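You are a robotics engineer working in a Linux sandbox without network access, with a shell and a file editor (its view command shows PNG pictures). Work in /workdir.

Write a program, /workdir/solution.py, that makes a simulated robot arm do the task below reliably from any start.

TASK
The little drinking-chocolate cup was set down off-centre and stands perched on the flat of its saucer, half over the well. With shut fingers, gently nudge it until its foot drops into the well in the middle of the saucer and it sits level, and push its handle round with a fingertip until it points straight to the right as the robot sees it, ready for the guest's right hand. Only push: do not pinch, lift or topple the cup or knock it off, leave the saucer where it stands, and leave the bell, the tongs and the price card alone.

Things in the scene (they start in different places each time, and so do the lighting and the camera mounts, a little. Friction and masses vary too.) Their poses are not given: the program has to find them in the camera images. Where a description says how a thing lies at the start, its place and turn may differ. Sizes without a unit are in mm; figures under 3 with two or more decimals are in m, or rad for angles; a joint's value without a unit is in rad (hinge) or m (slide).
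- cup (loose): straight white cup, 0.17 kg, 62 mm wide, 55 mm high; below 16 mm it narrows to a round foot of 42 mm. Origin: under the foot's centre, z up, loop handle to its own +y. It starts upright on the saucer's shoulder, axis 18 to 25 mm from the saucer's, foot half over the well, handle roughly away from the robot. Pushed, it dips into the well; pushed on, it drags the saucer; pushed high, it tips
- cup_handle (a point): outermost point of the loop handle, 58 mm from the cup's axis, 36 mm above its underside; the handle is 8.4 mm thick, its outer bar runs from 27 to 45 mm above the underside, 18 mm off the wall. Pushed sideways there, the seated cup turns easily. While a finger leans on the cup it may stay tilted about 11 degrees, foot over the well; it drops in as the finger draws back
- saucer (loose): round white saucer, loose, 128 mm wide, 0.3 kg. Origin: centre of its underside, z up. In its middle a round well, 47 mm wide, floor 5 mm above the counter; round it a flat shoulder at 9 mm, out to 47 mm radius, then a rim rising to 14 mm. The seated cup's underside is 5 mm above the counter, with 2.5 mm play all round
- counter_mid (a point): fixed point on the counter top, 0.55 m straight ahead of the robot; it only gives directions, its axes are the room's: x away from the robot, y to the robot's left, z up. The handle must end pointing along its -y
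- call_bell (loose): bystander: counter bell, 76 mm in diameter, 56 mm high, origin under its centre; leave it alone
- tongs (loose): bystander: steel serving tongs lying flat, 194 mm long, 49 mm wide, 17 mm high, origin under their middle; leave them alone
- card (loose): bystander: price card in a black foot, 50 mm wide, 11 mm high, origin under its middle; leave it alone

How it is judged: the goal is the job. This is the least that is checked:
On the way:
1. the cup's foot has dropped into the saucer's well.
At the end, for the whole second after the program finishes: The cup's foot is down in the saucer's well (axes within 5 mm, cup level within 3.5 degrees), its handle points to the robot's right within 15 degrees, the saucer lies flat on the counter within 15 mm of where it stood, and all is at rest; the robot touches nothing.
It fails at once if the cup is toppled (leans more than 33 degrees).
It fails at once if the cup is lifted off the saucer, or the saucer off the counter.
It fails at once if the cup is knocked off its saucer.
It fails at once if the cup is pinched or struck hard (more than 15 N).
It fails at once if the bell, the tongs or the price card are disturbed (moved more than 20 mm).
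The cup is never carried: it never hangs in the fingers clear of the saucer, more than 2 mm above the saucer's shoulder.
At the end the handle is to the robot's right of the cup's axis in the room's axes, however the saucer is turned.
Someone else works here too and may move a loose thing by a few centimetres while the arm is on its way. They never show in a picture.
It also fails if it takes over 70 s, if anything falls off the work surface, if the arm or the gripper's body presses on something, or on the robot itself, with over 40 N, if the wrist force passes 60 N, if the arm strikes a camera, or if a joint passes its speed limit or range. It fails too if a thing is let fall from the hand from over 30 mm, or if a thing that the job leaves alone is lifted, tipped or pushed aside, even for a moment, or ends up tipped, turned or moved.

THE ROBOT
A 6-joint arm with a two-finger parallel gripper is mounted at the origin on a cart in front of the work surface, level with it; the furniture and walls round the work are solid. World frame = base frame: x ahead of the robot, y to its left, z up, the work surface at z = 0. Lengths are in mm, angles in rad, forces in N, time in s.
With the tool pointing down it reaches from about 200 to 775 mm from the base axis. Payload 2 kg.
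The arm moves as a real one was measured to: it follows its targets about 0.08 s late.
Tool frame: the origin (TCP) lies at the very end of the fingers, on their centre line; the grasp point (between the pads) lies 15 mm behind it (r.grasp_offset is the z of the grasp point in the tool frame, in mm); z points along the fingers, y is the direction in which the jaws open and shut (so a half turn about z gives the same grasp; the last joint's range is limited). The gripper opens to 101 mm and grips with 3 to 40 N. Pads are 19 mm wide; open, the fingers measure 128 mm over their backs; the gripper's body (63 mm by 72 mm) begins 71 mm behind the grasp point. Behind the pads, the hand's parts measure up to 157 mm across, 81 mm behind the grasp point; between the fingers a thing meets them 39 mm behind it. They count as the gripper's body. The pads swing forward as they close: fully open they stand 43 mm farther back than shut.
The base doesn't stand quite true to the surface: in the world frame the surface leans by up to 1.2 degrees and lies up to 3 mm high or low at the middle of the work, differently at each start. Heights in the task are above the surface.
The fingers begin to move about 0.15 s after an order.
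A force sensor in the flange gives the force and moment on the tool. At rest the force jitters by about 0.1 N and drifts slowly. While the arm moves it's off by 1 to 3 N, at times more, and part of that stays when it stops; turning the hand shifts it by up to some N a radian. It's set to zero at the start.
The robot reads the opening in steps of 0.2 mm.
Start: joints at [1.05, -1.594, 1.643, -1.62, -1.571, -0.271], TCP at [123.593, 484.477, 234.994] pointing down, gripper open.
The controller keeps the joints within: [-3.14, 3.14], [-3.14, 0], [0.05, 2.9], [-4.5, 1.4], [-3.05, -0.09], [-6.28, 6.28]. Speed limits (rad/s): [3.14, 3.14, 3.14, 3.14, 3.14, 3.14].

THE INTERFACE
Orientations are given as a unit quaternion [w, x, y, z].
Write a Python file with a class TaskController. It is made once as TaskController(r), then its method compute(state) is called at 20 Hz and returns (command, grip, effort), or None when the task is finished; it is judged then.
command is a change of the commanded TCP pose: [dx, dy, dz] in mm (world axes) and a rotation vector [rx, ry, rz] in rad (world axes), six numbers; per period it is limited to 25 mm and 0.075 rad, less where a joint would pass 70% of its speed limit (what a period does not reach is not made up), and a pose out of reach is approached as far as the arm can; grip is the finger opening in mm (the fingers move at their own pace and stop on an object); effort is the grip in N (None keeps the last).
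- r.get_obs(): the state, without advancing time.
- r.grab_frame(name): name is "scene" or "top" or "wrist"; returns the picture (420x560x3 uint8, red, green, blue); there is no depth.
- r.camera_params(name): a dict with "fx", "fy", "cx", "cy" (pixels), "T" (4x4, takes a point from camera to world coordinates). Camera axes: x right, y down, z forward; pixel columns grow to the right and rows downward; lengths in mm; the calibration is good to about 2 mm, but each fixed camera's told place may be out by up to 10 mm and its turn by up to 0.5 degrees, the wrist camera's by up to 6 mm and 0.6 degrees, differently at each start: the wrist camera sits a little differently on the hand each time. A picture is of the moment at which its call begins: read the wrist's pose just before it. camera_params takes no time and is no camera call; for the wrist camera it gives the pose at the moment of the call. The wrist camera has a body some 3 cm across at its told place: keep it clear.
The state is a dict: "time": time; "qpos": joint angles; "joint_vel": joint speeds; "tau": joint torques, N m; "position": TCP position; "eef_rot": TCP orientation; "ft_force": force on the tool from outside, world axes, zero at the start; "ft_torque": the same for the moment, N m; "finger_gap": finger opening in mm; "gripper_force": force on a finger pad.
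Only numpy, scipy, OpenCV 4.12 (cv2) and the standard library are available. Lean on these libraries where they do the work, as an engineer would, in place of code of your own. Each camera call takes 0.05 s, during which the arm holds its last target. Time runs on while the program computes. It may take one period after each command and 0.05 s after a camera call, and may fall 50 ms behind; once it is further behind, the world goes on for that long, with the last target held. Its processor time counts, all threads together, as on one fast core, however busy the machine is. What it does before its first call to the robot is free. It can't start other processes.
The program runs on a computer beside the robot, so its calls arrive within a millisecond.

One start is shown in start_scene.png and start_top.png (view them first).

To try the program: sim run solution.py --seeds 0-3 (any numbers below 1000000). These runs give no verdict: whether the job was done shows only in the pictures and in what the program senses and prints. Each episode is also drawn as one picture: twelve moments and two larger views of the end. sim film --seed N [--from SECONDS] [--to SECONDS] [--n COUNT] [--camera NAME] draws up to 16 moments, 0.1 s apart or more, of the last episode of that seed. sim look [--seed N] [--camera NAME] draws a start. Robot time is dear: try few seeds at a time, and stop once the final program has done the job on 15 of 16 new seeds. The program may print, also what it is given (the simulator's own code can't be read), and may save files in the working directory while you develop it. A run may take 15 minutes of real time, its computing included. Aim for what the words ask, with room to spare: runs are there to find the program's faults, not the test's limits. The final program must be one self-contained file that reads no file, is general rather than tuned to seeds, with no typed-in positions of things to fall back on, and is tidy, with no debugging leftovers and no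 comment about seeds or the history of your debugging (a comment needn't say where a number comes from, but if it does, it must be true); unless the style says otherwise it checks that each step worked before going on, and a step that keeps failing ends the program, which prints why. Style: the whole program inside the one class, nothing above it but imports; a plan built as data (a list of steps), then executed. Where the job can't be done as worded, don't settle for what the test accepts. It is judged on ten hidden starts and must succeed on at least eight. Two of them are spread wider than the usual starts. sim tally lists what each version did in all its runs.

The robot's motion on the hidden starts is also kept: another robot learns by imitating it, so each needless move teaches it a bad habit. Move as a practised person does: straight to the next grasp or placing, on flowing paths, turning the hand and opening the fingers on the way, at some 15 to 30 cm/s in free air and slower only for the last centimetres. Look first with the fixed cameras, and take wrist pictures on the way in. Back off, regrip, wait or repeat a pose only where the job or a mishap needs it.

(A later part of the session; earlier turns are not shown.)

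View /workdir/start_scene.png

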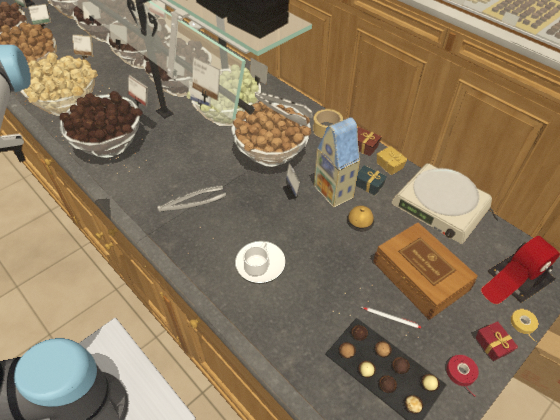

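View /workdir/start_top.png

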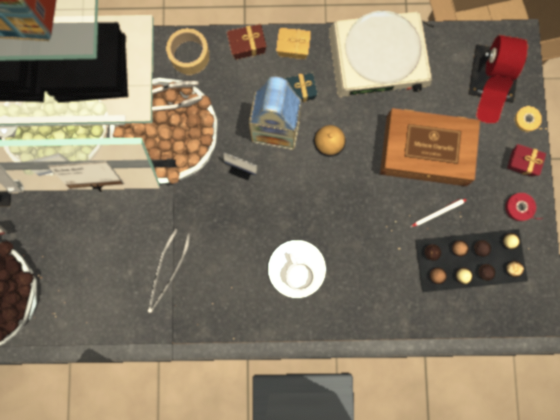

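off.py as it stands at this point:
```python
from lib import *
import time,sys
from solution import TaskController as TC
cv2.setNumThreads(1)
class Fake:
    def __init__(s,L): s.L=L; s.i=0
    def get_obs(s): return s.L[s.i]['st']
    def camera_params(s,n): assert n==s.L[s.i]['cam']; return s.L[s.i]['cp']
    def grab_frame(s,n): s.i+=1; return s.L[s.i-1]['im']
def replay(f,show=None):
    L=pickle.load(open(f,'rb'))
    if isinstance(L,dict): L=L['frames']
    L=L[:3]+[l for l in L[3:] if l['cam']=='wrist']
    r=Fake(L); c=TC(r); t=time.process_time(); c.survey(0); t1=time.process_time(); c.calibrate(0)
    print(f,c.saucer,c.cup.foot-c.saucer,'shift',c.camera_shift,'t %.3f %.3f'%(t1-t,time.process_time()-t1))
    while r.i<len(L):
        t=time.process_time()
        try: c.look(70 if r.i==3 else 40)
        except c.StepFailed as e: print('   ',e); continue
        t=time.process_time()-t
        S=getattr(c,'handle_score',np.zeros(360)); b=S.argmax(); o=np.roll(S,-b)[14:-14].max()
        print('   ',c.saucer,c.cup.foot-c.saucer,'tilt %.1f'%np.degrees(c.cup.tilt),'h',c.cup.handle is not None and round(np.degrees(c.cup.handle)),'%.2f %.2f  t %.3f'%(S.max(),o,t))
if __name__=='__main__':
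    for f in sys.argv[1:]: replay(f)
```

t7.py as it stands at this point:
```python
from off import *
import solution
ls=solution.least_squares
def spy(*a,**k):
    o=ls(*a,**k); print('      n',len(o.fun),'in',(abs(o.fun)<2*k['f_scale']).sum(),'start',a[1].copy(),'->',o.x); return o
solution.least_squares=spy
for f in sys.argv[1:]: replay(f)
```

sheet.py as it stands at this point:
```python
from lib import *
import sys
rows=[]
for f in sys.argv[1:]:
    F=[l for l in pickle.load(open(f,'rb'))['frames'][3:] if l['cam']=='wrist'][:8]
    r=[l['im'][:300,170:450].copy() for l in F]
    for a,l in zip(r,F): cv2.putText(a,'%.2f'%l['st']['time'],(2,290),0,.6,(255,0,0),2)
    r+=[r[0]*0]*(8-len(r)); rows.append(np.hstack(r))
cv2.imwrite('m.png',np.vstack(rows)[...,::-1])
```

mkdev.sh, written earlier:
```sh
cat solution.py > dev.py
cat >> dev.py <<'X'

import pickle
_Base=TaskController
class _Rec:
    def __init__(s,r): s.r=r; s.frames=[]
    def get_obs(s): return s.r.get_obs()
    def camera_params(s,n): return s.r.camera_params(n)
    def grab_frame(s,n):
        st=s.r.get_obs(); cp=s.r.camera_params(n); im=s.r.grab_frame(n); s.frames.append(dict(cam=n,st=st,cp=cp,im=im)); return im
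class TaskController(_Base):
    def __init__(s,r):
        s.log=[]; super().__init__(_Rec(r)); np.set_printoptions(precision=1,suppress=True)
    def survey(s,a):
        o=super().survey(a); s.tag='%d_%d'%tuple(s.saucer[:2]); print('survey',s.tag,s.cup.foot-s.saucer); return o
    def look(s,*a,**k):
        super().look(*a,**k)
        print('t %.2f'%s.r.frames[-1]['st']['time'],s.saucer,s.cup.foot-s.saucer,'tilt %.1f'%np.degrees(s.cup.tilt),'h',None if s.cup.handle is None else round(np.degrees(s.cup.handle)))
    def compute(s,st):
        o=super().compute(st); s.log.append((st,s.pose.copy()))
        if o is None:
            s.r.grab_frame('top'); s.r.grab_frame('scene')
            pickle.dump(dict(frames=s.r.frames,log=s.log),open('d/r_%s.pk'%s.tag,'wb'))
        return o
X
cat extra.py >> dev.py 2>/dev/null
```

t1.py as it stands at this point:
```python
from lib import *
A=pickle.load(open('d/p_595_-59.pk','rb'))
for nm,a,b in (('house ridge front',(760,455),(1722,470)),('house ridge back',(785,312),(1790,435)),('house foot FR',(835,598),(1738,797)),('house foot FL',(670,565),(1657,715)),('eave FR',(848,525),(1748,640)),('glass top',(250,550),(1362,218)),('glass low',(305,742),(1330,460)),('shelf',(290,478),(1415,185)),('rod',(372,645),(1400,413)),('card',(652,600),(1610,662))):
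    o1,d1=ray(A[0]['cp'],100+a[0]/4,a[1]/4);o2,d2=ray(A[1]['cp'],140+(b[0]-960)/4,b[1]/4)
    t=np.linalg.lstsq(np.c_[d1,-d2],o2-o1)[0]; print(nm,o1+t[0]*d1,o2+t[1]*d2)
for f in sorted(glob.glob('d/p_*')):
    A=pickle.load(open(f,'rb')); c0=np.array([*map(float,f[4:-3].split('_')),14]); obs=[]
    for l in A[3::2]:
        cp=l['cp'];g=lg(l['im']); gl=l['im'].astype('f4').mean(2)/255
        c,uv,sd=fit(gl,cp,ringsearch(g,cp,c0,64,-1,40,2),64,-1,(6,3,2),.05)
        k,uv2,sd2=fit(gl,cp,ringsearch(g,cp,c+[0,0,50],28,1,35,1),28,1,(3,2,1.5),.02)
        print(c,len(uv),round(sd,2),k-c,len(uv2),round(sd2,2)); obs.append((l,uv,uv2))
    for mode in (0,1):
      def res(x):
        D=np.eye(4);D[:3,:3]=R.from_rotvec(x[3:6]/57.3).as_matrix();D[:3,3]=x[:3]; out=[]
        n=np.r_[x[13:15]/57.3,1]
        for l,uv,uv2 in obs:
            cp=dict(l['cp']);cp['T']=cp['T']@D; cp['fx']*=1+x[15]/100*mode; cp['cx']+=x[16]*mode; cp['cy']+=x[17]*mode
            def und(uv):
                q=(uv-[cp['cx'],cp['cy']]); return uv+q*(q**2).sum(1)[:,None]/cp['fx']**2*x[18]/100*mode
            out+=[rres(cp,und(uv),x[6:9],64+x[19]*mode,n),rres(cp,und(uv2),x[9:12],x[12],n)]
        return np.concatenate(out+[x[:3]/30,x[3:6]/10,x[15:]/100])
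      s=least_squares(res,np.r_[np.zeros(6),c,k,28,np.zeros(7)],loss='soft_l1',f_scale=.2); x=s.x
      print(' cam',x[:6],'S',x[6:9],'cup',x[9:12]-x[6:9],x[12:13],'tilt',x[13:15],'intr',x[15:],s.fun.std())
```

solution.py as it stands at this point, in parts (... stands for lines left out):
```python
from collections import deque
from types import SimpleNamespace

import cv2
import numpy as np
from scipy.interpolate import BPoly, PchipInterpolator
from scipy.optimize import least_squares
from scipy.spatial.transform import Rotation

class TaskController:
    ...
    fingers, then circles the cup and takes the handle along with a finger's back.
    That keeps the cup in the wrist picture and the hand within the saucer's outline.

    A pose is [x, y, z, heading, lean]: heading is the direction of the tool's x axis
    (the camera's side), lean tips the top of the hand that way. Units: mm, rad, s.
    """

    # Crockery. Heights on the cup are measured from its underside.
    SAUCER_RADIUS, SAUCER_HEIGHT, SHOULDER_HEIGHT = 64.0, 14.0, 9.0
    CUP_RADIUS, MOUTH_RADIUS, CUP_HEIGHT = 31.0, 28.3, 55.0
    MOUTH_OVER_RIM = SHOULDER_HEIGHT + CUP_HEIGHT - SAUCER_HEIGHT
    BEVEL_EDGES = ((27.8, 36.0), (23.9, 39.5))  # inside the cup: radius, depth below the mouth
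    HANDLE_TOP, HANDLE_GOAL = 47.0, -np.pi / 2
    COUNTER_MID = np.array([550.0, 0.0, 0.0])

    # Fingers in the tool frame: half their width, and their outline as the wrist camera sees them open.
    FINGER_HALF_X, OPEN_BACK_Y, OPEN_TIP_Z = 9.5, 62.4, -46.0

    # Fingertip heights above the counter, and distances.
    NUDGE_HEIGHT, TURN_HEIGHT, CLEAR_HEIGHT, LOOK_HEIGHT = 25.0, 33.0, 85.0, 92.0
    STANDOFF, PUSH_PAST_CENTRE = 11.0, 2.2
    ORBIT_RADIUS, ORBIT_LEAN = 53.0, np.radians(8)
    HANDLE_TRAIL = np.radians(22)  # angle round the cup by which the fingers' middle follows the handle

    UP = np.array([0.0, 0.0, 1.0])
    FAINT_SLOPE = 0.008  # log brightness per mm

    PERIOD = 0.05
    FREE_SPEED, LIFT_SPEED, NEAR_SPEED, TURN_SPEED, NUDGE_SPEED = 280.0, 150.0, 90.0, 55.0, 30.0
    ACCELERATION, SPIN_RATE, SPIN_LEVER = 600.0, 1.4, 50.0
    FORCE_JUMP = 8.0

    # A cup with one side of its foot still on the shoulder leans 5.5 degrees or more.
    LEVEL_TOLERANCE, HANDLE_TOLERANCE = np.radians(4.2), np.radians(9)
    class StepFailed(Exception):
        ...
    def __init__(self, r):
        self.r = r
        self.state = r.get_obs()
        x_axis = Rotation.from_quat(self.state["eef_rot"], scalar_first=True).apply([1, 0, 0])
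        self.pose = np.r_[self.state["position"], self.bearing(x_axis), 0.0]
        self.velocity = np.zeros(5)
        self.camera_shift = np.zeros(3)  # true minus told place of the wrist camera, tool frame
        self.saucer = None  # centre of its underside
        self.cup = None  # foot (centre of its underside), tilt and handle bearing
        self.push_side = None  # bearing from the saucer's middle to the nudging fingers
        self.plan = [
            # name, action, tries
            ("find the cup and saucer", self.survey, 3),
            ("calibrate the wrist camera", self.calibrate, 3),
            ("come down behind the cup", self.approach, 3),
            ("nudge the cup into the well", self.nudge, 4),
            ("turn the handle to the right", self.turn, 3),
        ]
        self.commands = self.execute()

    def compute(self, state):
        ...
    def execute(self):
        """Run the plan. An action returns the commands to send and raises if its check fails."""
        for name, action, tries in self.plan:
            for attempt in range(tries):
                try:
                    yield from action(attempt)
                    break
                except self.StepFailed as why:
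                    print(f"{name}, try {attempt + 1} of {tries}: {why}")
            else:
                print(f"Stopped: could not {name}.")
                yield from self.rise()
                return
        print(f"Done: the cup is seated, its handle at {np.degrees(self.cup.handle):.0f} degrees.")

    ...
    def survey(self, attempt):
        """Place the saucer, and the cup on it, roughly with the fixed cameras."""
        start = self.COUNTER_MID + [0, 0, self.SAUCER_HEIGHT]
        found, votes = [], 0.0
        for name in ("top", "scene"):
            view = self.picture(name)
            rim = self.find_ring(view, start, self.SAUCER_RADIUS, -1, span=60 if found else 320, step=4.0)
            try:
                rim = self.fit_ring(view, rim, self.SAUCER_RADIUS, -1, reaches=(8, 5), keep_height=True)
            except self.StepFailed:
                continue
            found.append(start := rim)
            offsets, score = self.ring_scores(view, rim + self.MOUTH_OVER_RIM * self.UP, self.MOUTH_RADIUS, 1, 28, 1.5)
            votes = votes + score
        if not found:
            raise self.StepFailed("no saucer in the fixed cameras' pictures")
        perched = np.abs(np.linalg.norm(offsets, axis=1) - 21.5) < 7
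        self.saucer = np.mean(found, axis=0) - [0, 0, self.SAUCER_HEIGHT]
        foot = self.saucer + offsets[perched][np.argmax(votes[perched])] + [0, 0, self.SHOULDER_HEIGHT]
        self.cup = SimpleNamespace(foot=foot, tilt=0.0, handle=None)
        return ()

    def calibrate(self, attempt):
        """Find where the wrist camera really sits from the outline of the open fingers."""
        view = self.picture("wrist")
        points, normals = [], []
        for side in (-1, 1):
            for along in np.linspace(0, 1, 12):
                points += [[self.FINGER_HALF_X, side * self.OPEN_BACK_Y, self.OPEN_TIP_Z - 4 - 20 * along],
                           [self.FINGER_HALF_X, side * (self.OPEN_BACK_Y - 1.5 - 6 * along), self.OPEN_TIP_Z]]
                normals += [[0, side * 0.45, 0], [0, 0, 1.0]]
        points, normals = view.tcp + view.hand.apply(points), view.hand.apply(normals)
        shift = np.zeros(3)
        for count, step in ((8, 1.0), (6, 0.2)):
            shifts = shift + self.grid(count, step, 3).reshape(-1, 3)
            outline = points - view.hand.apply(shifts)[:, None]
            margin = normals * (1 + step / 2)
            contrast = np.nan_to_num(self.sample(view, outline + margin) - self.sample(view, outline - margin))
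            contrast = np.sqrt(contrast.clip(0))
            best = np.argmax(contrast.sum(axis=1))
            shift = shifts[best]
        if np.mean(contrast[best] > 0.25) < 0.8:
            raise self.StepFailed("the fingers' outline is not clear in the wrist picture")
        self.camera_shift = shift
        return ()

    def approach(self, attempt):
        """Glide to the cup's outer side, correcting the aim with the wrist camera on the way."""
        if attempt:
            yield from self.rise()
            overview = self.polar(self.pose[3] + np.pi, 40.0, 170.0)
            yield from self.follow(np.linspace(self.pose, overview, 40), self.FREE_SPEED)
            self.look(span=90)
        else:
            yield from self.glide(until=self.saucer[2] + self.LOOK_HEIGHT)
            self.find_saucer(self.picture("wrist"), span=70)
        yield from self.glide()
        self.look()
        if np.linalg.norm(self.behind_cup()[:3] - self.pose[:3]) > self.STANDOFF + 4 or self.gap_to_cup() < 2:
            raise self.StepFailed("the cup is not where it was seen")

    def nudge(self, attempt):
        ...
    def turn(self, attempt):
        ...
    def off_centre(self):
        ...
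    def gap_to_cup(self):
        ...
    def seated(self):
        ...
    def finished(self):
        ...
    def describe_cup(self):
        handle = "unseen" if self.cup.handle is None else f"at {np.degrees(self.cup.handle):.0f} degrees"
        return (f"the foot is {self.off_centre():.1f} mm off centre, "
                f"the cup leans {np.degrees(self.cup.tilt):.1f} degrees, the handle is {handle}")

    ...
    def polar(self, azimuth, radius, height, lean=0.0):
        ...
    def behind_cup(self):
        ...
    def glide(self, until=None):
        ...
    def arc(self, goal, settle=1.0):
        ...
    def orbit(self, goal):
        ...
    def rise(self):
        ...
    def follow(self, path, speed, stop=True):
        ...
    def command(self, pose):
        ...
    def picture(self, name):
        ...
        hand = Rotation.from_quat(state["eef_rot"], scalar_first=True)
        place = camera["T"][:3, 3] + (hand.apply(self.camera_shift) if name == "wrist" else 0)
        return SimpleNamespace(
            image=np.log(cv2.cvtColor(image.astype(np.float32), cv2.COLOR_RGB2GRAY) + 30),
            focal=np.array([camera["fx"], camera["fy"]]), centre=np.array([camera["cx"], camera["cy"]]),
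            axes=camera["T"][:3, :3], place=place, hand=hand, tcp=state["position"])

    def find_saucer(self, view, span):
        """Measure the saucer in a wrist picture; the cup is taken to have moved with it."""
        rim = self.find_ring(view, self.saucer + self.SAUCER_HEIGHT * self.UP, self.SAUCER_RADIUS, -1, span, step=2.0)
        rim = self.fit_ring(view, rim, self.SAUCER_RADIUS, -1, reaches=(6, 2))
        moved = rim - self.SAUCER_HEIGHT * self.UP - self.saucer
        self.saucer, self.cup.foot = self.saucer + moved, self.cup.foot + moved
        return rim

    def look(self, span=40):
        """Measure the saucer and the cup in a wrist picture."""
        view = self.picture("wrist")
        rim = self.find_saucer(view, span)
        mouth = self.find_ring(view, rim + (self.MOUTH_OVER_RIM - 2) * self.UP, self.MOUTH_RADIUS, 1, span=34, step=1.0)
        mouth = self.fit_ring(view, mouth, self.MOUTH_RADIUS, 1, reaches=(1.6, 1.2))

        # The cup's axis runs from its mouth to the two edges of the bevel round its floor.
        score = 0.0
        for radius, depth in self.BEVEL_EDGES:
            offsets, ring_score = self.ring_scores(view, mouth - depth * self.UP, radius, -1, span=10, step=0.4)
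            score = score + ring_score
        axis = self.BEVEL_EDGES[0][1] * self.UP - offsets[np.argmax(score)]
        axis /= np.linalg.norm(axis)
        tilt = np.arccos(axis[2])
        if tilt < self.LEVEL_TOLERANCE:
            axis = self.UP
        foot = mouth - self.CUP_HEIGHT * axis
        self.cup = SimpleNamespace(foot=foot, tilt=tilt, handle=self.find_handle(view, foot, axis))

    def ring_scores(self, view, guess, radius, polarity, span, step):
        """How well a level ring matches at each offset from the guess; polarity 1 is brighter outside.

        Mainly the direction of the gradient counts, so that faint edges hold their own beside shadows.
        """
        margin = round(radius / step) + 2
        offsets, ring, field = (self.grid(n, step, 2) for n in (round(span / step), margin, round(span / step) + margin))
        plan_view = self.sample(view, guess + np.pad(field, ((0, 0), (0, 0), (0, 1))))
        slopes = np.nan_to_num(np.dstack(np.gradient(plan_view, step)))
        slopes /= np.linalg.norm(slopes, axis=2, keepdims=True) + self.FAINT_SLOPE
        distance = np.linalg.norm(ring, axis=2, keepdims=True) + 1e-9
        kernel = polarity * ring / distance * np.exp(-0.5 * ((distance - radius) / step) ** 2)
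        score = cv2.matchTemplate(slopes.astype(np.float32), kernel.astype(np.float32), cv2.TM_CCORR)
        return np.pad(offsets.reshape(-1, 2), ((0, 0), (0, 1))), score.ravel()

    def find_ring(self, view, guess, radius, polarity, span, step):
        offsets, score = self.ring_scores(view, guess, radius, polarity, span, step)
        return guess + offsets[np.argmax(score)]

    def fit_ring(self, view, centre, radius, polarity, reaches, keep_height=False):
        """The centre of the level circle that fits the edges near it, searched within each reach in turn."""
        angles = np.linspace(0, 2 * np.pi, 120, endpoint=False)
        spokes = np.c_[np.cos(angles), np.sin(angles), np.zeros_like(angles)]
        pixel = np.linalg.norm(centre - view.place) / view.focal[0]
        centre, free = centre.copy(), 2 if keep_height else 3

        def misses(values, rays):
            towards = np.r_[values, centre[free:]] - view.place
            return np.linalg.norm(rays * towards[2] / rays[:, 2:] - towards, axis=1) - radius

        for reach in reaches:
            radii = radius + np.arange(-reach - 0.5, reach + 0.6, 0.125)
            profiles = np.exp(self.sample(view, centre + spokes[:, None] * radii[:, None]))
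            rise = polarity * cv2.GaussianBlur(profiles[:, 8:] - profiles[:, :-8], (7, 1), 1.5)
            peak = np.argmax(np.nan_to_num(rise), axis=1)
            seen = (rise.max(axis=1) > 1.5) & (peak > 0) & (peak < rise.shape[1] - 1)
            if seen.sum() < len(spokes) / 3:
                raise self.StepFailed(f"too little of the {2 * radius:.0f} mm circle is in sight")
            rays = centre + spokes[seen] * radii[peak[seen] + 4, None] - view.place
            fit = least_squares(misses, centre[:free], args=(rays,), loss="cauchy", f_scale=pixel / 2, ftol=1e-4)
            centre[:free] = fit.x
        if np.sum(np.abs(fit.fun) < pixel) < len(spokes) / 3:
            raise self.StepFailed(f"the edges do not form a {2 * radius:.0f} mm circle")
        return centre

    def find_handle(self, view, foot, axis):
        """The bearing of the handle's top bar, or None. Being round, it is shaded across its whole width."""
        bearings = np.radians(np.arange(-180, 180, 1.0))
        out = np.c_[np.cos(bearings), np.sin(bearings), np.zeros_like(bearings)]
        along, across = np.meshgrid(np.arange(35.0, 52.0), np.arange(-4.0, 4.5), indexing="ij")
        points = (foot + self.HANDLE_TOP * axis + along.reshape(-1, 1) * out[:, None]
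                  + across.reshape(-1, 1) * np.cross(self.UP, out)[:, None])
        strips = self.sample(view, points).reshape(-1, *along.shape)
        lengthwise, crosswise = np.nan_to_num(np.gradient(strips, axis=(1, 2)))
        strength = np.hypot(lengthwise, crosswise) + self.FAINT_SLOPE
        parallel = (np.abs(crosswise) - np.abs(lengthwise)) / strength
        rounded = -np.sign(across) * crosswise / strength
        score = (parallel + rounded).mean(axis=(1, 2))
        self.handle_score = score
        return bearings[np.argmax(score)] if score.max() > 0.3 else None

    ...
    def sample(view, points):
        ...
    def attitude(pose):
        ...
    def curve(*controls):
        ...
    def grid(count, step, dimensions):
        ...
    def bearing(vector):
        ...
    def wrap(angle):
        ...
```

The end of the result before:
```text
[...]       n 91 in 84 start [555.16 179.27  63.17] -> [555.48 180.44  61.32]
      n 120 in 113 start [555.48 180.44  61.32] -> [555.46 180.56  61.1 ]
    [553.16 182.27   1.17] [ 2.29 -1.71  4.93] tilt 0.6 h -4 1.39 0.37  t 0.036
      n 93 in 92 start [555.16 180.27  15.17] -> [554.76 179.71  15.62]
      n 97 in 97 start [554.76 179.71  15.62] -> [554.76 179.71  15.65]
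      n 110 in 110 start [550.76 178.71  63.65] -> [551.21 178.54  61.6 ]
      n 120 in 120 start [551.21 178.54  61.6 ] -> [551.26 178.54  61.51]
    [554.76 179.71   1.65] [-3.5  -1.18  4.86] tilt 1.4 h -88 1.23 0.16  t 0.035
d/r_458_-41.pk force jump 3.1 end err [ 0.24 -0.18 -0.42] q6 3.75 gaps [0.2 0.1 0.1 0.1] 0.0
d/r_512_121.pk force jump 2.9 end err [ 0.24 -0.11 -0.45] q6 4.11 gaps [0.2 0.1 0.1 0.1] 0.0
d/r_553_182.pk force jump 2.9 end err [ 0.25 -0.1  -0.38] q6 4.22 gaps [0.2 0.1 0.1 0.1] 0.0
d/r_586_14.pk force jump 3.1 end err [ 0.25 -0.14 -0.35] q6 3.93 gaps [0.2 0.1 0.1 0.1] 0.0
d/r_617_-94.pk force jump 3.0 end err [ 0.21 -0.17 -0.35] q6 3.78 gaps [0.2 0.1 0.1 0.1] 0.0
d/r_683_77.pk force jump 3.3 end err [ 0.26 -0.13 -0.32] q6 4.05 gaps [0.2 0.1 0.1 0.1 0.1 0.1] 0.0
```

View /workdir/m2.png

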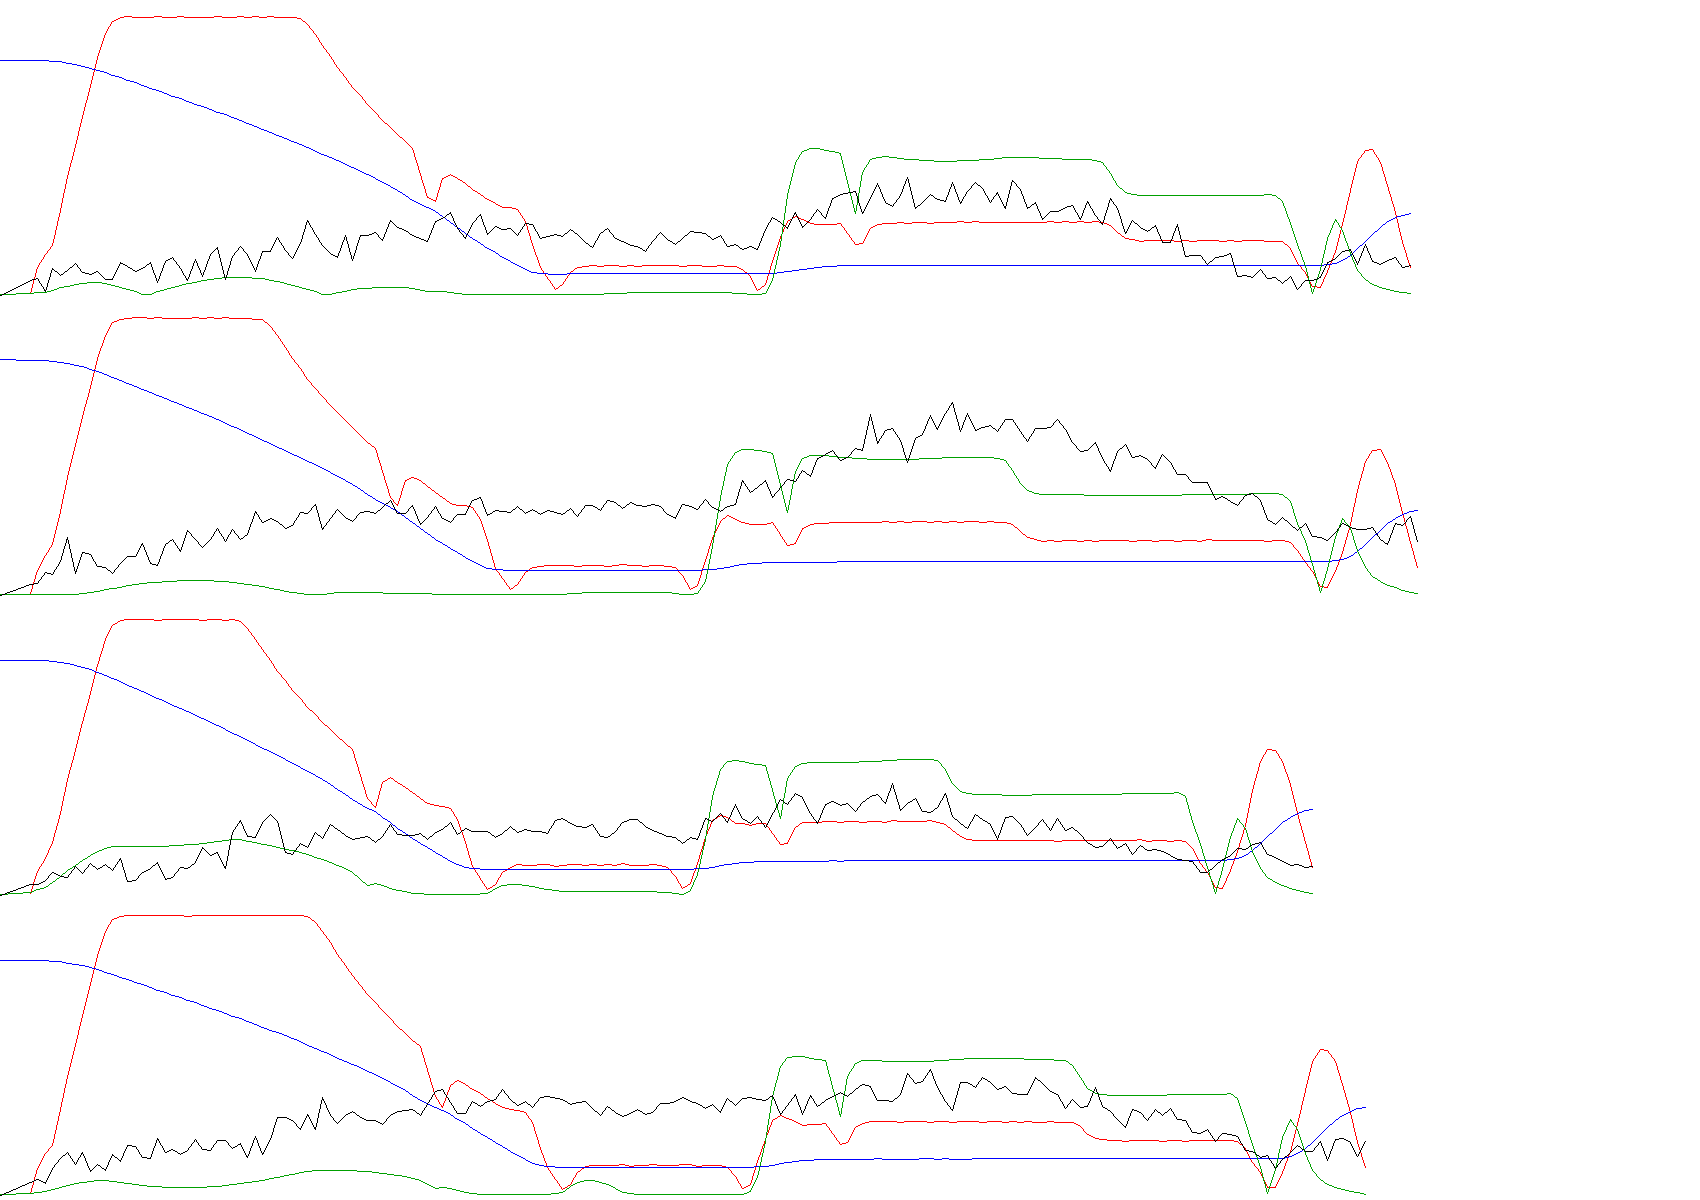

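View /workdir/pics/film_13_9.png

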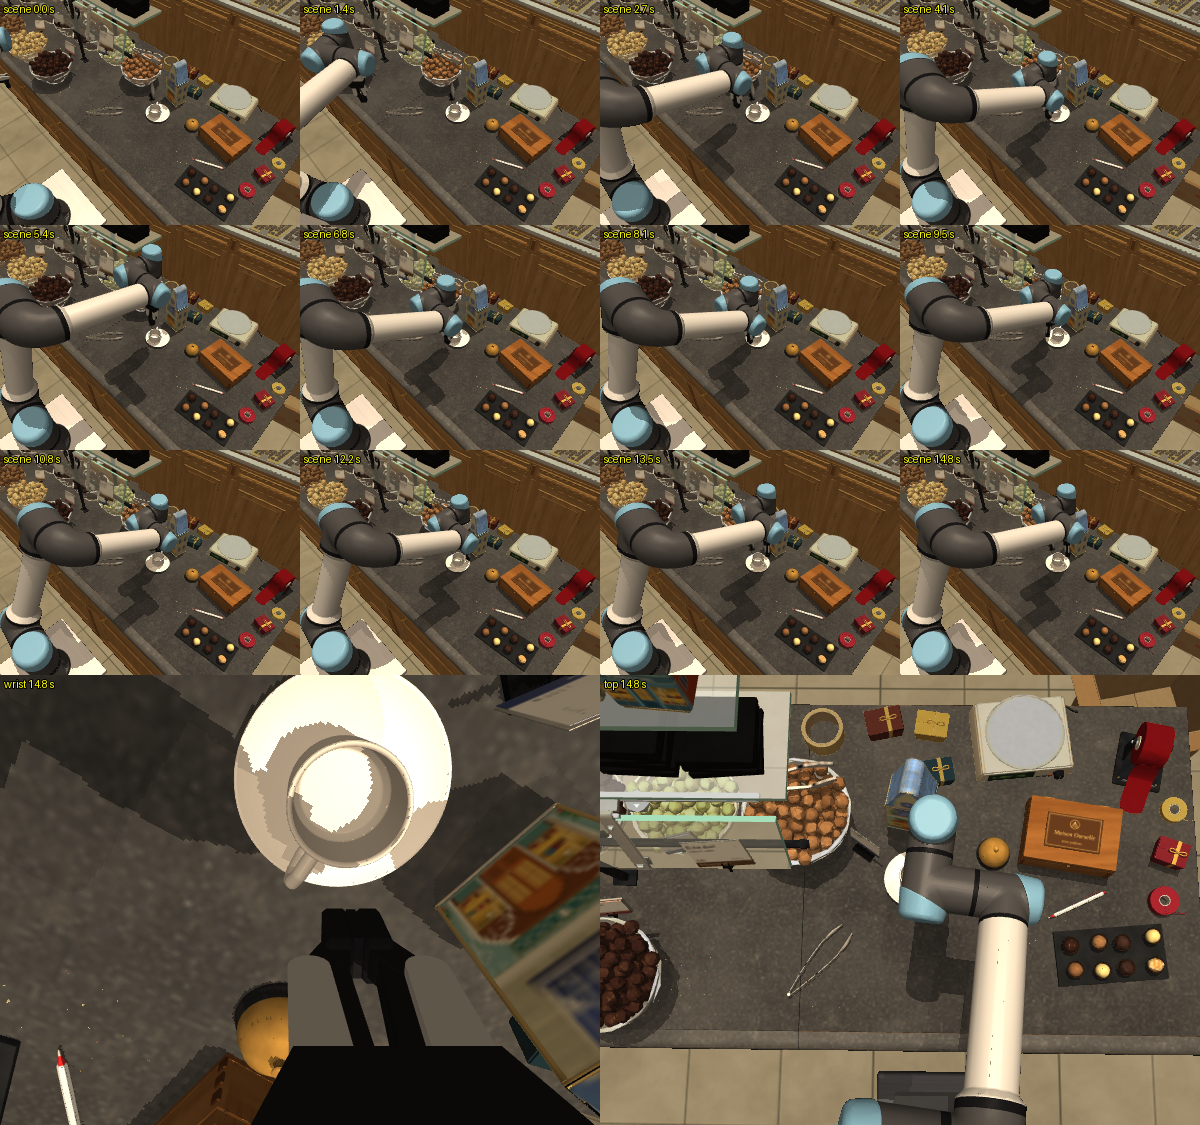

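```bash
cd /workdir; python3 - <<'E'
s=open('solution.py').read()
def rep(a,b):
    global s
    assert s.count(a)==1,a
    s=s.replace(a,b)
def between(a,b,new):
    global s
    i=s.index(a); j=s.index(b,i); s=s[:i]+new+s[j:]
between("    # Crockery.","    # Fingers in",'''    # Crockery. Heights on the cup are measured from its underside.
    SAUCER_HEIGHT, SHOULDER_HEIGHT = 14.0, 9.0
    CUP_RADIUS, CUP_HEIGHT, HANDLE_TOP = 31.0, 55.0, 47.0
    MOUTH_OVER_RIM = SHOULDER_HEIGHT + CUP_HEIGHT - SAUCER_HEIGHT
    HANDLE_GOAL = -np.pi / 2
    COUNTER_MID = np.array([550.0, 0.0, 0.0])
    UP = np.array([0.0, 0.0, 1.0])

    # Circles to be seen on it. Polarity 1 is brighter outside; gradients of log brightness
    # below `faint` (per mm) count for little; the bevel runs round the cup's floor,
    # its two edges at `depth` below the mouth.
    RIM = SimpleNamespace(name="saucer's rim", radius=64.0, polarity=-1, faint=0.15)
    MOUTH = SimpleNamespace(name="cup's mouth", radius=28.3, polarity=1, faint=0.008)
    BEVEL = (SimpleNamespace(radius=27.8, polarity=-1, faint=0.008, depth=36.0),
             SimpleNamespace(radius=23.9, polarity=-1, faint=0.008, depth=39.5))

''')
rep("    UP = np.array([0.0, 0.0, 1.0])\n    FAINT_SLOPE = 0.008  # log brightness per mm\n\n","")
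between("        start = self.COUNTER_MID","    def calibrate",'''        rims, votes = [], 0.0
        for name in ("top", "scene"):
            view = self.picture(name)
            guess, span = (rims[0], 60) if rims else (self.COUNTER_MID + self.SAUCER_HEIGHT * self.UP, 320)
            with suppress(self.StepFailed):
                rim = self.find_ring(view, self.RIM, guess, span, step=4.0)
                rim = self.fit_ring(view, self.RIM, rim, reaches=(8, 5), share=0.6, keep_height=True)
                offsets, score = self.ring_scores(view, self.MOUTH, rim + self.MOUTH_OVER_RIM * self.UP, 28, step=1.5)
                rims.append(rim)
                votes = votes + score
        if not rims:
            raise self.StepFailed("no saucer in the fixed cameras' pictures")
        on_shoulder = np.linalg.norm(offsets, axis=1) > 15
        self.saucer = np.mean(rims, axis=0) - self.SAUCER_HEIGHT * self.UP
        foot = self.saucer + offsets[on_shoulder][np.argmax(votes[on_shoulder])] + self.SHOULDER_HEIGHT * self.UP
        self.cup = SimpleNamespace(foot=foot, tilt=0.0, handle=None)
        return ()

''')
rep("            self.find_saucer(self.picture(\"wrist\"), span=70)\n",'''            view = self.picture("wrist")
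            self.find_saucer(view, span=70)
            with suppress(self.StepFailed):  # from here the cup may still be partly out of the picture
                self.find_cup(view)
''')
between("    def find_saucer","        angles = np.linspace",'''    def look(self, span=40):
        """Measure the saucer and the cup in a wrist picture."""
        view = self.picture("wrist")
        self.find_saucer(view, span)
        self.find_cup(view)

    def find_saucer(self, view, span):
        """Measure the saucer; the cup is taken to have moved with it."""
        expected = self.saucer + self.SAUCER_HEIGHT * self.UP
        rim = self.find_ring(view, self.RIM, expected, span, step=2.0)
        moved = self.fit_ring(view, self.RIM, rim, reaches=(6, 2), share=0.25) - expected
        self.saucer, self.cup.foot = self.saucer + moved, self.cup.foot + moved

    def find_cup(self, view):
        """Measure the cup. Its axis runs from the middle of the bevel inside to the middle of the mouth."""
        expected = self.saucer + (self.SHOULDER_HEIGHT + self.CUP_HEIGHT - 2) * self.UP
        mouth = self.find_ring(view, self.MOUTH, expected, span=34, step=1.0)
        mouth = self.fit_ring(view, self.MOUTH, mouth, reaches=(1.6, 1.2), share=0.6)
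        votes = 0.0
        for edge in self.BEVEL:
            offsets, score = self.ring_scores(view, edge, mouth - edge.depth * self.UP, span=10, step=0.4)
            votes = votes + score
        tilt = np.arctan2(np.linalg.norm(offsets[np.argmax(votes)]), self.BEVEL[0].depth)
        foot = mouth - self.CUP_HEIGHT * self.UP
        self.cup = SimpleNamespace(foot=foot, tilt=tilt, handle=self.find_handle(view, foot))

    def ring_scores(self, view, ring, guess, span, step):
        """How well a level ring matches at each offset from the guess.

        Mainly the direction of the gradient counts, so that weak edges hold their own beside shadows.
        """
        count, margin = round(span / step), round(ring.radius / step) + 2
        offsets, patch, field = (self.grid(n, step, 2) for n in (count, margin, count + margin))
        plan_view = self.sample(view, guess + np.pad(field, ((0, 0), (0, 0), (0, 1))))
        slopes = np.nan_to_num(np.dstack(np.gradient(plan_view, step)))
        slopes /= np.linalg.norm(slopes, axis=2, keepdims=True) + ring.faint
        distance = np.linalg.norm(patch, axis=2, keepdims=True) + 1e-9
        kernel = ring.polarity * patch / distance * np.exp(-0.5 * ((distance - ring.radius) / step) ** 2)
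        score = cv2.matchTemplate(slopes.astype(np.float32), kernel.astype(np.float32), cv2.TM_CCORR)
        return np.pad(offsets.reshape(-1, 2), ((0, 0), (0, 1))), score.ravel()

    def find_ring(self, view, ring, guess, span, step):
        offsets, score = self.ring_scores(view, ring, guess, span, step)
        return guess + offsets[np.argmax(score)]

    def fit_ring(self, view, ring, centre, reaches, share, keep_height=False):
        """Refine a level ring's centre on the edges within each reach in turn; `share` of the ring must show."""
''')
rep("axis=1) - radius\n\n        for reach","axis=1) - ring.radius\n\n        for reach")
rep("radii = radius +","radii = ring.radius +")
rep("rise = polarity *","rise = ring.polarity *")
rep('''len(spokes) / 3:
                raise self.StepFailed(f"too little of the {2 * radius:.0f} mm circle is in sight")''','''share * len(spokes):
                raise self.StepFailed(f"too little of the {ring.name} is in sight")''')
rep('''len(spokes) / 3:
            raise self.StepFailed(f"the edges do not form a {2 * radius:.0f} mm circle")''','''share * len(spokes):
            raise self.StepFailed(f"the edges in the picture do not fit the {ring.name}")''')
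rep("def find_handle(self, view, foot, axis):","def find_handle(self, view, foot):")
rep("self.HANDLE_TOP * axis","self.HANDLE_TOP * self.UP")
rep("+ self.FAINT_SLOPE\n","+ self.MOUTH.faint\n")
rep("        self.handle_score = score\n","")
rep("score.max() > 0.3","score.max() > 0.45")
rep("from collections import deque\n","from collections import deque\nfrom contextlib import suppress\n")
rep('''                yield from self.rise()
                return
        print(f"Done''','''                with suppress(self.StepFailed):
                    yield from self.rise()
                return
        print(f"Done''')
rep("# foot (centre of its underside), tilt and handle bearing","# foot (a cup's height straight below the mouth), tilt and handle bearing")
rep('f"the foot is {','f"the cup is {'); rep('f"the cup leans {','f"it leans {')
open('solution.py','w').write(s)
E
OMP_NUM_THREADS=1 python3 off.py d/p_* old/* d/r_* | sed 's/0.00 0.00//'
cat > t9.py <<'E'
from off import *
import os
L=pickle.load(open('d/p_595_-59.pk','rb'))
for f in sorted(glob.glob('pics/look_*'),key=os.path.getmtime)[-24:]:
    l=dict(L[0]); l['im']=cv2.imread(f)[...,::-1].copy(); s=dict(L[1]); s['im']=s['im']*0
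    c=TC(Fake([l,s])); c.survey(0); print(c.saucer[:2],(c.cup.foot-c.saucer)[:2])
E
python3 t9.py
```

```text
d/p_490_78.pk [484.04  81.52   0.  ] [-16.5  10.5   9. ] shift [ 5.  -1.8 -1. ] t 0.028 0.038
    [481.39  72.36  -0.12] [-17.52  10.     6.28] tilt 1.3 h -38   t 0.034
    [481.37  72.88  -1.53] [-17.34  11.1    8.48] tilt 2.3 h -38   t 0.031
    [481.29  73.27  -1.79] [-17.23  11.16   8.97] tilt 2.3 h -39   t 0.031
    [483.61  74.68  -1.59] [-17.92  10.98   8.58] tilt 1.4 h -38   t 0.032
    [482.93  74.91  -1.56] [-17.83  10.67   7.68] tilt 1.3 h -39   t 0.030
d/p_595_-59.pk [592.98 -58.65   0.  ] [-13.5  13.5   9. ] shift [ 3.2 -3.2  1.4] t 0.026 0.041
    [588.92 -59.54  -0.98] [-14.08  13.53   8.52] tilt 0.6 h -21   t 0.037
    [589.48 -58.76   0.04] [-14.05  13.18   8.64] tilt 0.9 h -21   t 0.034
    [589.6  -58.89  -0.11] [-14.04  13.18   8.89] tilt 1.4 h -21   t 0.032
    [589.85 -60.76   0.46] [-13.85  13.97   8.45] tilt 0.6 h -21   t 0.032
    too little of the cup's mouth is in sight
d/p_649_135.pk [655.21 129.63   0.  ] [-21.  -3.   9.] shift [2.4 2.6 1.2] t 0.023 0.036
    [655.45 121.75  -2.13] [-21.76  -1.33   9.02] tilt 1.4 h 23   t 0.037
    [655.53 122.39  -2.29] [-21.63  -0.91  10.57] tilt 2.3 h 24   t 0.036
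    [655.58 122.36  -2.28] [-21.56  -0.87  10.31] tilt 3.2 h 24   t 0.035
    [656.49 121.16  -1.91] [-22.09  -0.21  10.37] tilt 2.6 h 24   t 0.036
    [656.84 121.85   0.59] [-22.3   -1.41   7.31] tilt 3.2 h 23   t 0.035
old/r_461_161.pk [461.19 161.03   0.  ] [-19.5   3.    9. ] shift [-0.2 -1.6  2. ] t 0.023 0.035
    too little of the cup's mouth is in sight
    [461.59 167.92  -5.75] [-18.02   5.61   9.77] tilt 1.4 h -34   t 0.035
    [462.22 167.53  -6.71] [-18.85   5.78   8.68] tilt 0.6 h -35   t 0.035
    the edges in the picture do not fit the cup's mouth
    [463.23 167.88  -6.62] [ 1.7  -1.23  4.77] tilt 0.9 h -38   t 0.036
    [464.15 166.22  -5.93] [-3.23 -1.37  5.68] tilt 1.4 h -91   t 0.035
old/r_484_81.pk [484.04  81.52   0.  ] [-16.5  10.5   9. ] shift [ 5.  -1.8 -1. ] t 0.023 0.040
    [480.5   72.32  -1.61] [-17.16  10.98   8.46] tilt 1.3 h False   t 0.034
    [480.63  74.13  -1.74] [-16.92  10.85   9.1 ] tilt 0.6 h -39   t 0.033
    [480.81  74.43  -1.38] [ 2.98 -1.27  4.81] tilt 1.9 h -38   t 0.035
    [480.31  74.99  -1.38] [ 3.21 -2.09  5.4 ] tilt 2.3 h -38   t 0.033
    [480.3   75.09  -1.34] [ 3.27 -2.18  5.47] tilt 2.7 h -38   t 0.033
    [481.51  73.96  -1.35] [ 3.01 -1.23  4.77] tilt 1.9 h -38   t 0.034
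    [481.01  74.58  -1.39] [ 3.24 -2.03  5.38] tilt 1.8 h -38   t 0.033
    [484.29  75.16  -1.28] [-1.67 -2.58  4.98] tilt 2.3 h -95   t 0.031
old/r_586_14.pk [586.47  14.45   0.  ] [-18.   6.   9.] shift [-0.6 -1.6 -5.2] t 0.023 0.033
    too little of the cup's mouth is in sight
    [591.86  10.84   3.55] [-17.87   6.79   9.14] tilt 1.4 h -34   t 0.030
    [592.22  10.69   2.8 ] [-18.19   6.9    8.43] tilt 1.9 h -34   t 0.031
    [591.95  10.94   3.65] [-17.78   6.69   9.34] tilt 1.9 h -34   t 0.030
    [592.18  10.7    2.8 ] [-18.15   6.9    8.45] tilt 1.9 h -34   t 0.032
d/r_458_-41.pk [458.95 -41.17   0.  ] [-22.5   3.    9. ] shift [-3.2 -2.6 -3.8] t 0.021 0.032
    [458.93 -41.87  -4.01] [-22.65   3.04   8.63] tilt 0.6 h -28   t 0.035
    [459.23 -41.37  -3.71] [-22.73   2.85   8.5 ] tilt 2.0 h -28   t 0.031
    [458.73 -40.78  -3.36] [ 3.01 -1.59  4.39] tilt 1.4 h -30   t 0.032
    [460.76 -40.03  -3.13] [-1.13 -2.92  4.48] tilt 0.6 h -92   t 0.033
d/r_512_121.pk [512.29 121.23   0.  ] [-18.  -6.   9.] shift [1.8 1.  0.8] t 0.023 0.035
    [506.36 122.67  -0.1 ] [-17.28  -6.05   7.59] tilt 0.0 h 12   t 0.035
    [506.22 123.51  -0.08] [-17.27  -5.97   8.06] tilt 3.2 h 12   t 0.032
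    [505.38 124.     0.26] [2.98 0.56 4.48] tilt 0.6 h 12   t 0.033
    [508.33 125.32   0.26] [-1.01 -2.02  3.83] tilt 0.9 h -92   t 0.033
d/r_553_182.pk [553.34 182.51   0.  ] [-19.5  10.5   9. ] shift [0.2 0.2 1.2] t 0.022 0.032
    [552.4  181.46   0.53] [-19.67  10.1    8.5 ] tilt 2.0 h -5   t 0.035
    [552.93 181.69   0.88] [-19.6   10.02   8.84] tilt 2.0 h -5   t 0.031
    [553.16 182.27   1.17] [ 2.29 -1.71  4.93] tilt 0.6 h -4   t 0.033
    [554.76 179.71   1.65] [-3.5  -1.18  4.86] tilt 1.4 h -88   t 0.032
d/r_586_14.pk [586.47  14.45   0.  ] [-18.   6.   9.] shift [-0.6 -1.6 -5.2] t 0.022 0.033
    [592.21  10.68   2.72] [-18.28   7.03   8.22] tilt 3.6 h False   t 0.035
    [592.26  10.7    2.9 ] [-18.12   6.91   8.55] tilt 3.2 h -35   t 0.032
    [592.65  11.2    3.02] [ 2.25 -1.1   4.57] tilt 0.6 h -34   t 0.034
    [593.42   8.8    2.69] [-1.12 -1.28  5.71] tilt 0.6 h -90   t 0.034
d/r_617_-94.pk [617.92 -94.11   0.  ] [-21.    4.5   9. ] shift [ 0.  -3.2  3.8] t 0.023 0.033
    [611.5  -96.3    0.97] [-21.74   4.37   9.02] tilt 2.0 h 0   t 0.037
    [611.69 -96.24   1.25] [-21.65   4.03   8.84] tilt 3.2 h 0   t 0.034
    [611.84 -95.63   1.63] [ 2.62 -0.69  4.2 ] tilt 0.9 h 1   t 0.034
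    [613.17 -97.61   1.26] [-1.25 -1.44  5.22] tilt 1.3 h -91   t 0.034
d/r_683_77.pk [683.15  77.11   0.  ] [-18.   0.   9.] shift [ 0.  -3.6  0.8] t 0.023 0.030
    [678.86  68.95  -0.74] [-19.96   1.16   8.27] tilt 1.8 h 29   t 0.035
    [678.09  69.48  -0.86] [-19.85   1.08   8.47] tilt 2.3 h 29   t 0.032
    [678.93  69.33  -0.4 ] [-19.89   0.87   7.65] tilt 9.8 h 29   t 0.031
    [678.17  69.43  -0.87] [-20.01   1.02   8.28] tilt 1.8 h 30   t 0.033
    [677.76  69.78  -0.8 ] [ 3.04 -0.68  4.12] tilt 0.9 h 28   t 0.034
    [679.04  70.68  -1.24] [ 0.15 -1.98  5.61] tilt 0.6 h -93   t 0.033
[635.65 -74.14] [-22.5   3. ]
[579.81 219.24] [-19.5   9. ]
[515.57 143.28] [-16.5  -7.5]
[695.    68.79] [-18.   0.]
[622.86 -47.39] [-22.5   0. ]
[527.4  -43.61] [-15.  15.]
[441.21 221.2 ] [-21.    1.5]
[576.58  86.73] [-24.  12.]
[520.38  84.88] [-18.  -6.]
[647.76 142.85] [-18.    4.5]
[494.52 -21.91] [-21.  -3.]
[506.56 -28.96] [-19.5 -13.5]
[ 529.12 -138.6 ] [-19.5   7.5]
[619.52 114.21] [-21.   10.5]
[594.53  57.53] [-22.5 -10.5]
[518.32  52.57] [-16.5  13.5]
[514.16  51.85] [-22.5   3. ]
[534.18 101.96] [-16.5  12. ]
[659.14  18.41] [-19.5   0. ]
[539.5  -24.16] [-16.5 -10.5]
[647.55 154.96] [-19.5   4.5]
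[660.69  32.06] [-15.    4.5]
[499.34 166.52] [-21.    7.5]
[580.95  60.28] [-19.5  -7.5]
```

```bash
cd /workdir; python3 t7.py old/r_461*; mkdir -p old2; mv d/r_* old2; cat > extra.py <<'E'
    def nudge(s,a):
        s.PUSH_PAST_CENTRE=[-7,-6,-0.8,-0.8][a]
        yield from super().nudge(a)
    def turn(s,a):
        s.HANDLE_TRAIL=np.radians(22 if a else (5 if s.saucer[1]>0 else 45))
        yield from super().turn(a)
E
sh mkdev.sh; sim run dev.py --seeds 10,12; python3 sheet.py $(ls -tr d/r_*)
```

View /workdir/m.png

```text
      n 120 in 120 start [462. 160.] -> [463.4  159.66]
      n 120 in 120 start [463.4  159.66] -> [463.42 159.72]
      n 118 in 106 start [459.42 163.72] -> [458.87 162.24]
      n 109 in 105 start [458.87 162.24] -> [458.96 162.33]
old/r_461_161.pk [461.19 161.03   0.  ] [-19.5   3.    9. ] shift [-0.2 -1.6  2. ] t 0.028 0.052
      n 63 in 62 start [463.19 169.03  14.  ] -> [461.69 167.16   6.7 ]
      n 64 in 63 start [461.69 167.16   6.7 ] -> [461.67 167.15   6.67]
    too little of the cup's mouth is in sight
      n 120 in 113 start [461.67 167.15   6.67] -> [461.61 167.91   8.29]
      n 118 in 113 start [461.61 167.91   8.29] -> [461.59 167.92   8.25]
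      n 119 in 119 start [443.59 173.92  56.25] -> [443.56 173.52  58.94]
      n 119 in 119 start [443.56 173.52  58.94] -> [443.56 173.53  59.03]
    [461.59 167.92  -5.75] [-18.02   5.61   9.77] tilt 1.4 h -34 0.00 0.00  t 0.035
      n 65 in 53 start [461.59 167.92   8.25] -> [462.2  167.55   7.29]
      n 56 in 54 start [462.2  167.55   7.29] -> [462.22 167.53   7.29]
      n 108 in 102 start [443.22 173.53  55.29] -> [443.37 173.31  56.95]
      n 105 in 99 start [443.37 173.31  56.95] -> [443.36 173.32  56.97]
    [462.22 167.53  -6.71] [-18.85   5.78   8.68] tilt 0.6 h -35 0.00 0.00  t 0.035
      n 102 in 85 start [464.22 167.53   7.29] -> [463.07 167.49   7.48]
      n 98 in 90 start [463.07 167.49   7.48] -> [463.03 167.49   7.49]
      n 103 in 57 start [465.03 165.49  55.49] -> [465.  166.1  55.5]
      n 93 in 61 start [465.  166.1  55.5] -> [464.8  166.32  54.85]
    the edges in the picture do not fit the cup's mouth
      n 86 in 78 start [463.03 167.49   7.49] -> [463.23 167.88   7.34]
      n 87 in 83 start [463.23 167.88   7.34] -> [463.23 167.88   7.38]
      n 118 in 91 start [465.23 165.88  55.38] -> [464.91 166.65  53.21]
      n 104 in 87 start [464.91 166.65  53.21] -> [464.92 166.65  53.15]
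    [463.23 167.88  -6.62] [ 1.7  -1.23  4.77] tilt 0.9 h -38 0.00 0.00  t 0.033
      n 92 in 92 start [465.23 165.88   7.38] -> [464.18 166.2    8.04]
      n 95 in 94 start [464.18 166.2    8.04] -> [464.15 166.22   8.07]
      n 120 in 112 start [461.15 165.22  56.07] -> [460.93 164.83  54.84]
      n 119 in 108 start [460.93 164.83  54.84] -> [460.92 164.85  54.75]
    [464.15 166.22  -5.93] [-3.23 -1.37  5.68] tilt 1.4 h -91 0.00 0.00  t 0.035
seed 10: ran (15.25 s)
  peaks (forces smoothed over 0.04 s; joint_speed as a share of its limit): {'wrist_N': 1.53, 'joint_speed': 0.46}
  printed:
    survey 603_-78 [-21.    1.5   9. ]
    t 4.00 [598.6 -85.3   0.4] [-20.    1.9   9.2] tilt 2.5 h -9
    nudge the cup into the well, try 1 of 4: the edges in the picture do not fit the cup's mouth
    nudge the cup into the well, try 2 of 4: the edges in the picture do not fit the cup's mouth
    t 5.65 [598.8 -84.9   1. ] [-0.1 -0.6  6.9] tilt 11.9 h -6
    t 7.50 [598.7 -84.9   0.8] [3.4 0.2 4.6] tilt 0.9 h -4
    t 11.15 [599.3 -86.2   0.6] [ 0.3 -2.4  5. ] tilt 0.9 h -67
    turn the handle to the right, try 1 of 3: the cup is 2.4 mm off centre, it leans 0.9 degrees, the handle is at -67 degrees
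    t 11.20 [599.3 -86.2   0.7] [ 0.3 -2.4  4.9] tilt 0.9 h -67
    t 13.80 [599.  -86.2   0.7] [-0.2 -1.9  5.8] tilt 1.3 h -91
    Done: the cup is seated, its handle at -91 degrees.
seed 12: ran (16.85 s)
  peaks (forces smoothed over 0.04 s; joint_speed as a share of its limit): {'wrist_N': 1.74, 'joint_speed': 0.46}
  printed:
    survey 421_195 [-22.5   1.5   9. ]
    t 2.85 [419.5 194.1  -2.9] [-22.4   4.    7.8] tilt 2.3 h -32
    t 4.45 [419.3 194.5  -3. ] [-1.9  0.4  8.6] tilt 7.6 h -32
    nudge the cup into the well, try 1 of 4: the cup is 1.9 mm off centre, it leans 7.6 degrees, the handle is at -32 degrees
    t 4.50 [419.3 194.6  -3. ] [-1.9  0.4  8.4] tilt 7.6 h -32
    t 6.20 [419.3 194.5  -3. ] [-0.7  0.4  7.7] tilt 6.4 h -32
    nudge the cup into the well, try 2 of 4: the cup is 0.8 mm off centre, it leans 6.4 degrees, the handle is at -32 degrees
    t 6.25 [419.3 194.6  -3.1] [-0.7  0.4  7.8] tilt 6.3 h -32
    t 8.10 [419.9 194.3  -3.1] [ 1.7 -1.   4.4] tilt 0.9 h -33
    t 12.05 [420.9 193.5  -2.5] [-2.5 -0.5  5.2] tilt 0.6 h -107
    turn the handle to the right, try 1 of 3: the cup is 2.5 mm off centre, it leans 0.6 degrees, the handle is at -107 degrees
    t 12.10 [421.  193.5  -2.4] [-2.5 -0.5  5.1] tilt 0.6 h -107
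    t 15.40 [420.4 193.5  -2.7] [-0.5 -1.1  5.7] tilt 0.6 h -87
    Done: the cup is seated, its handle at -87 degrees.
seed 10 drawn, picture: /workdir/pics/film_15_10.png
seed 12 drawn, picture: /workdir/pics/film_15_12.png
2 run
```

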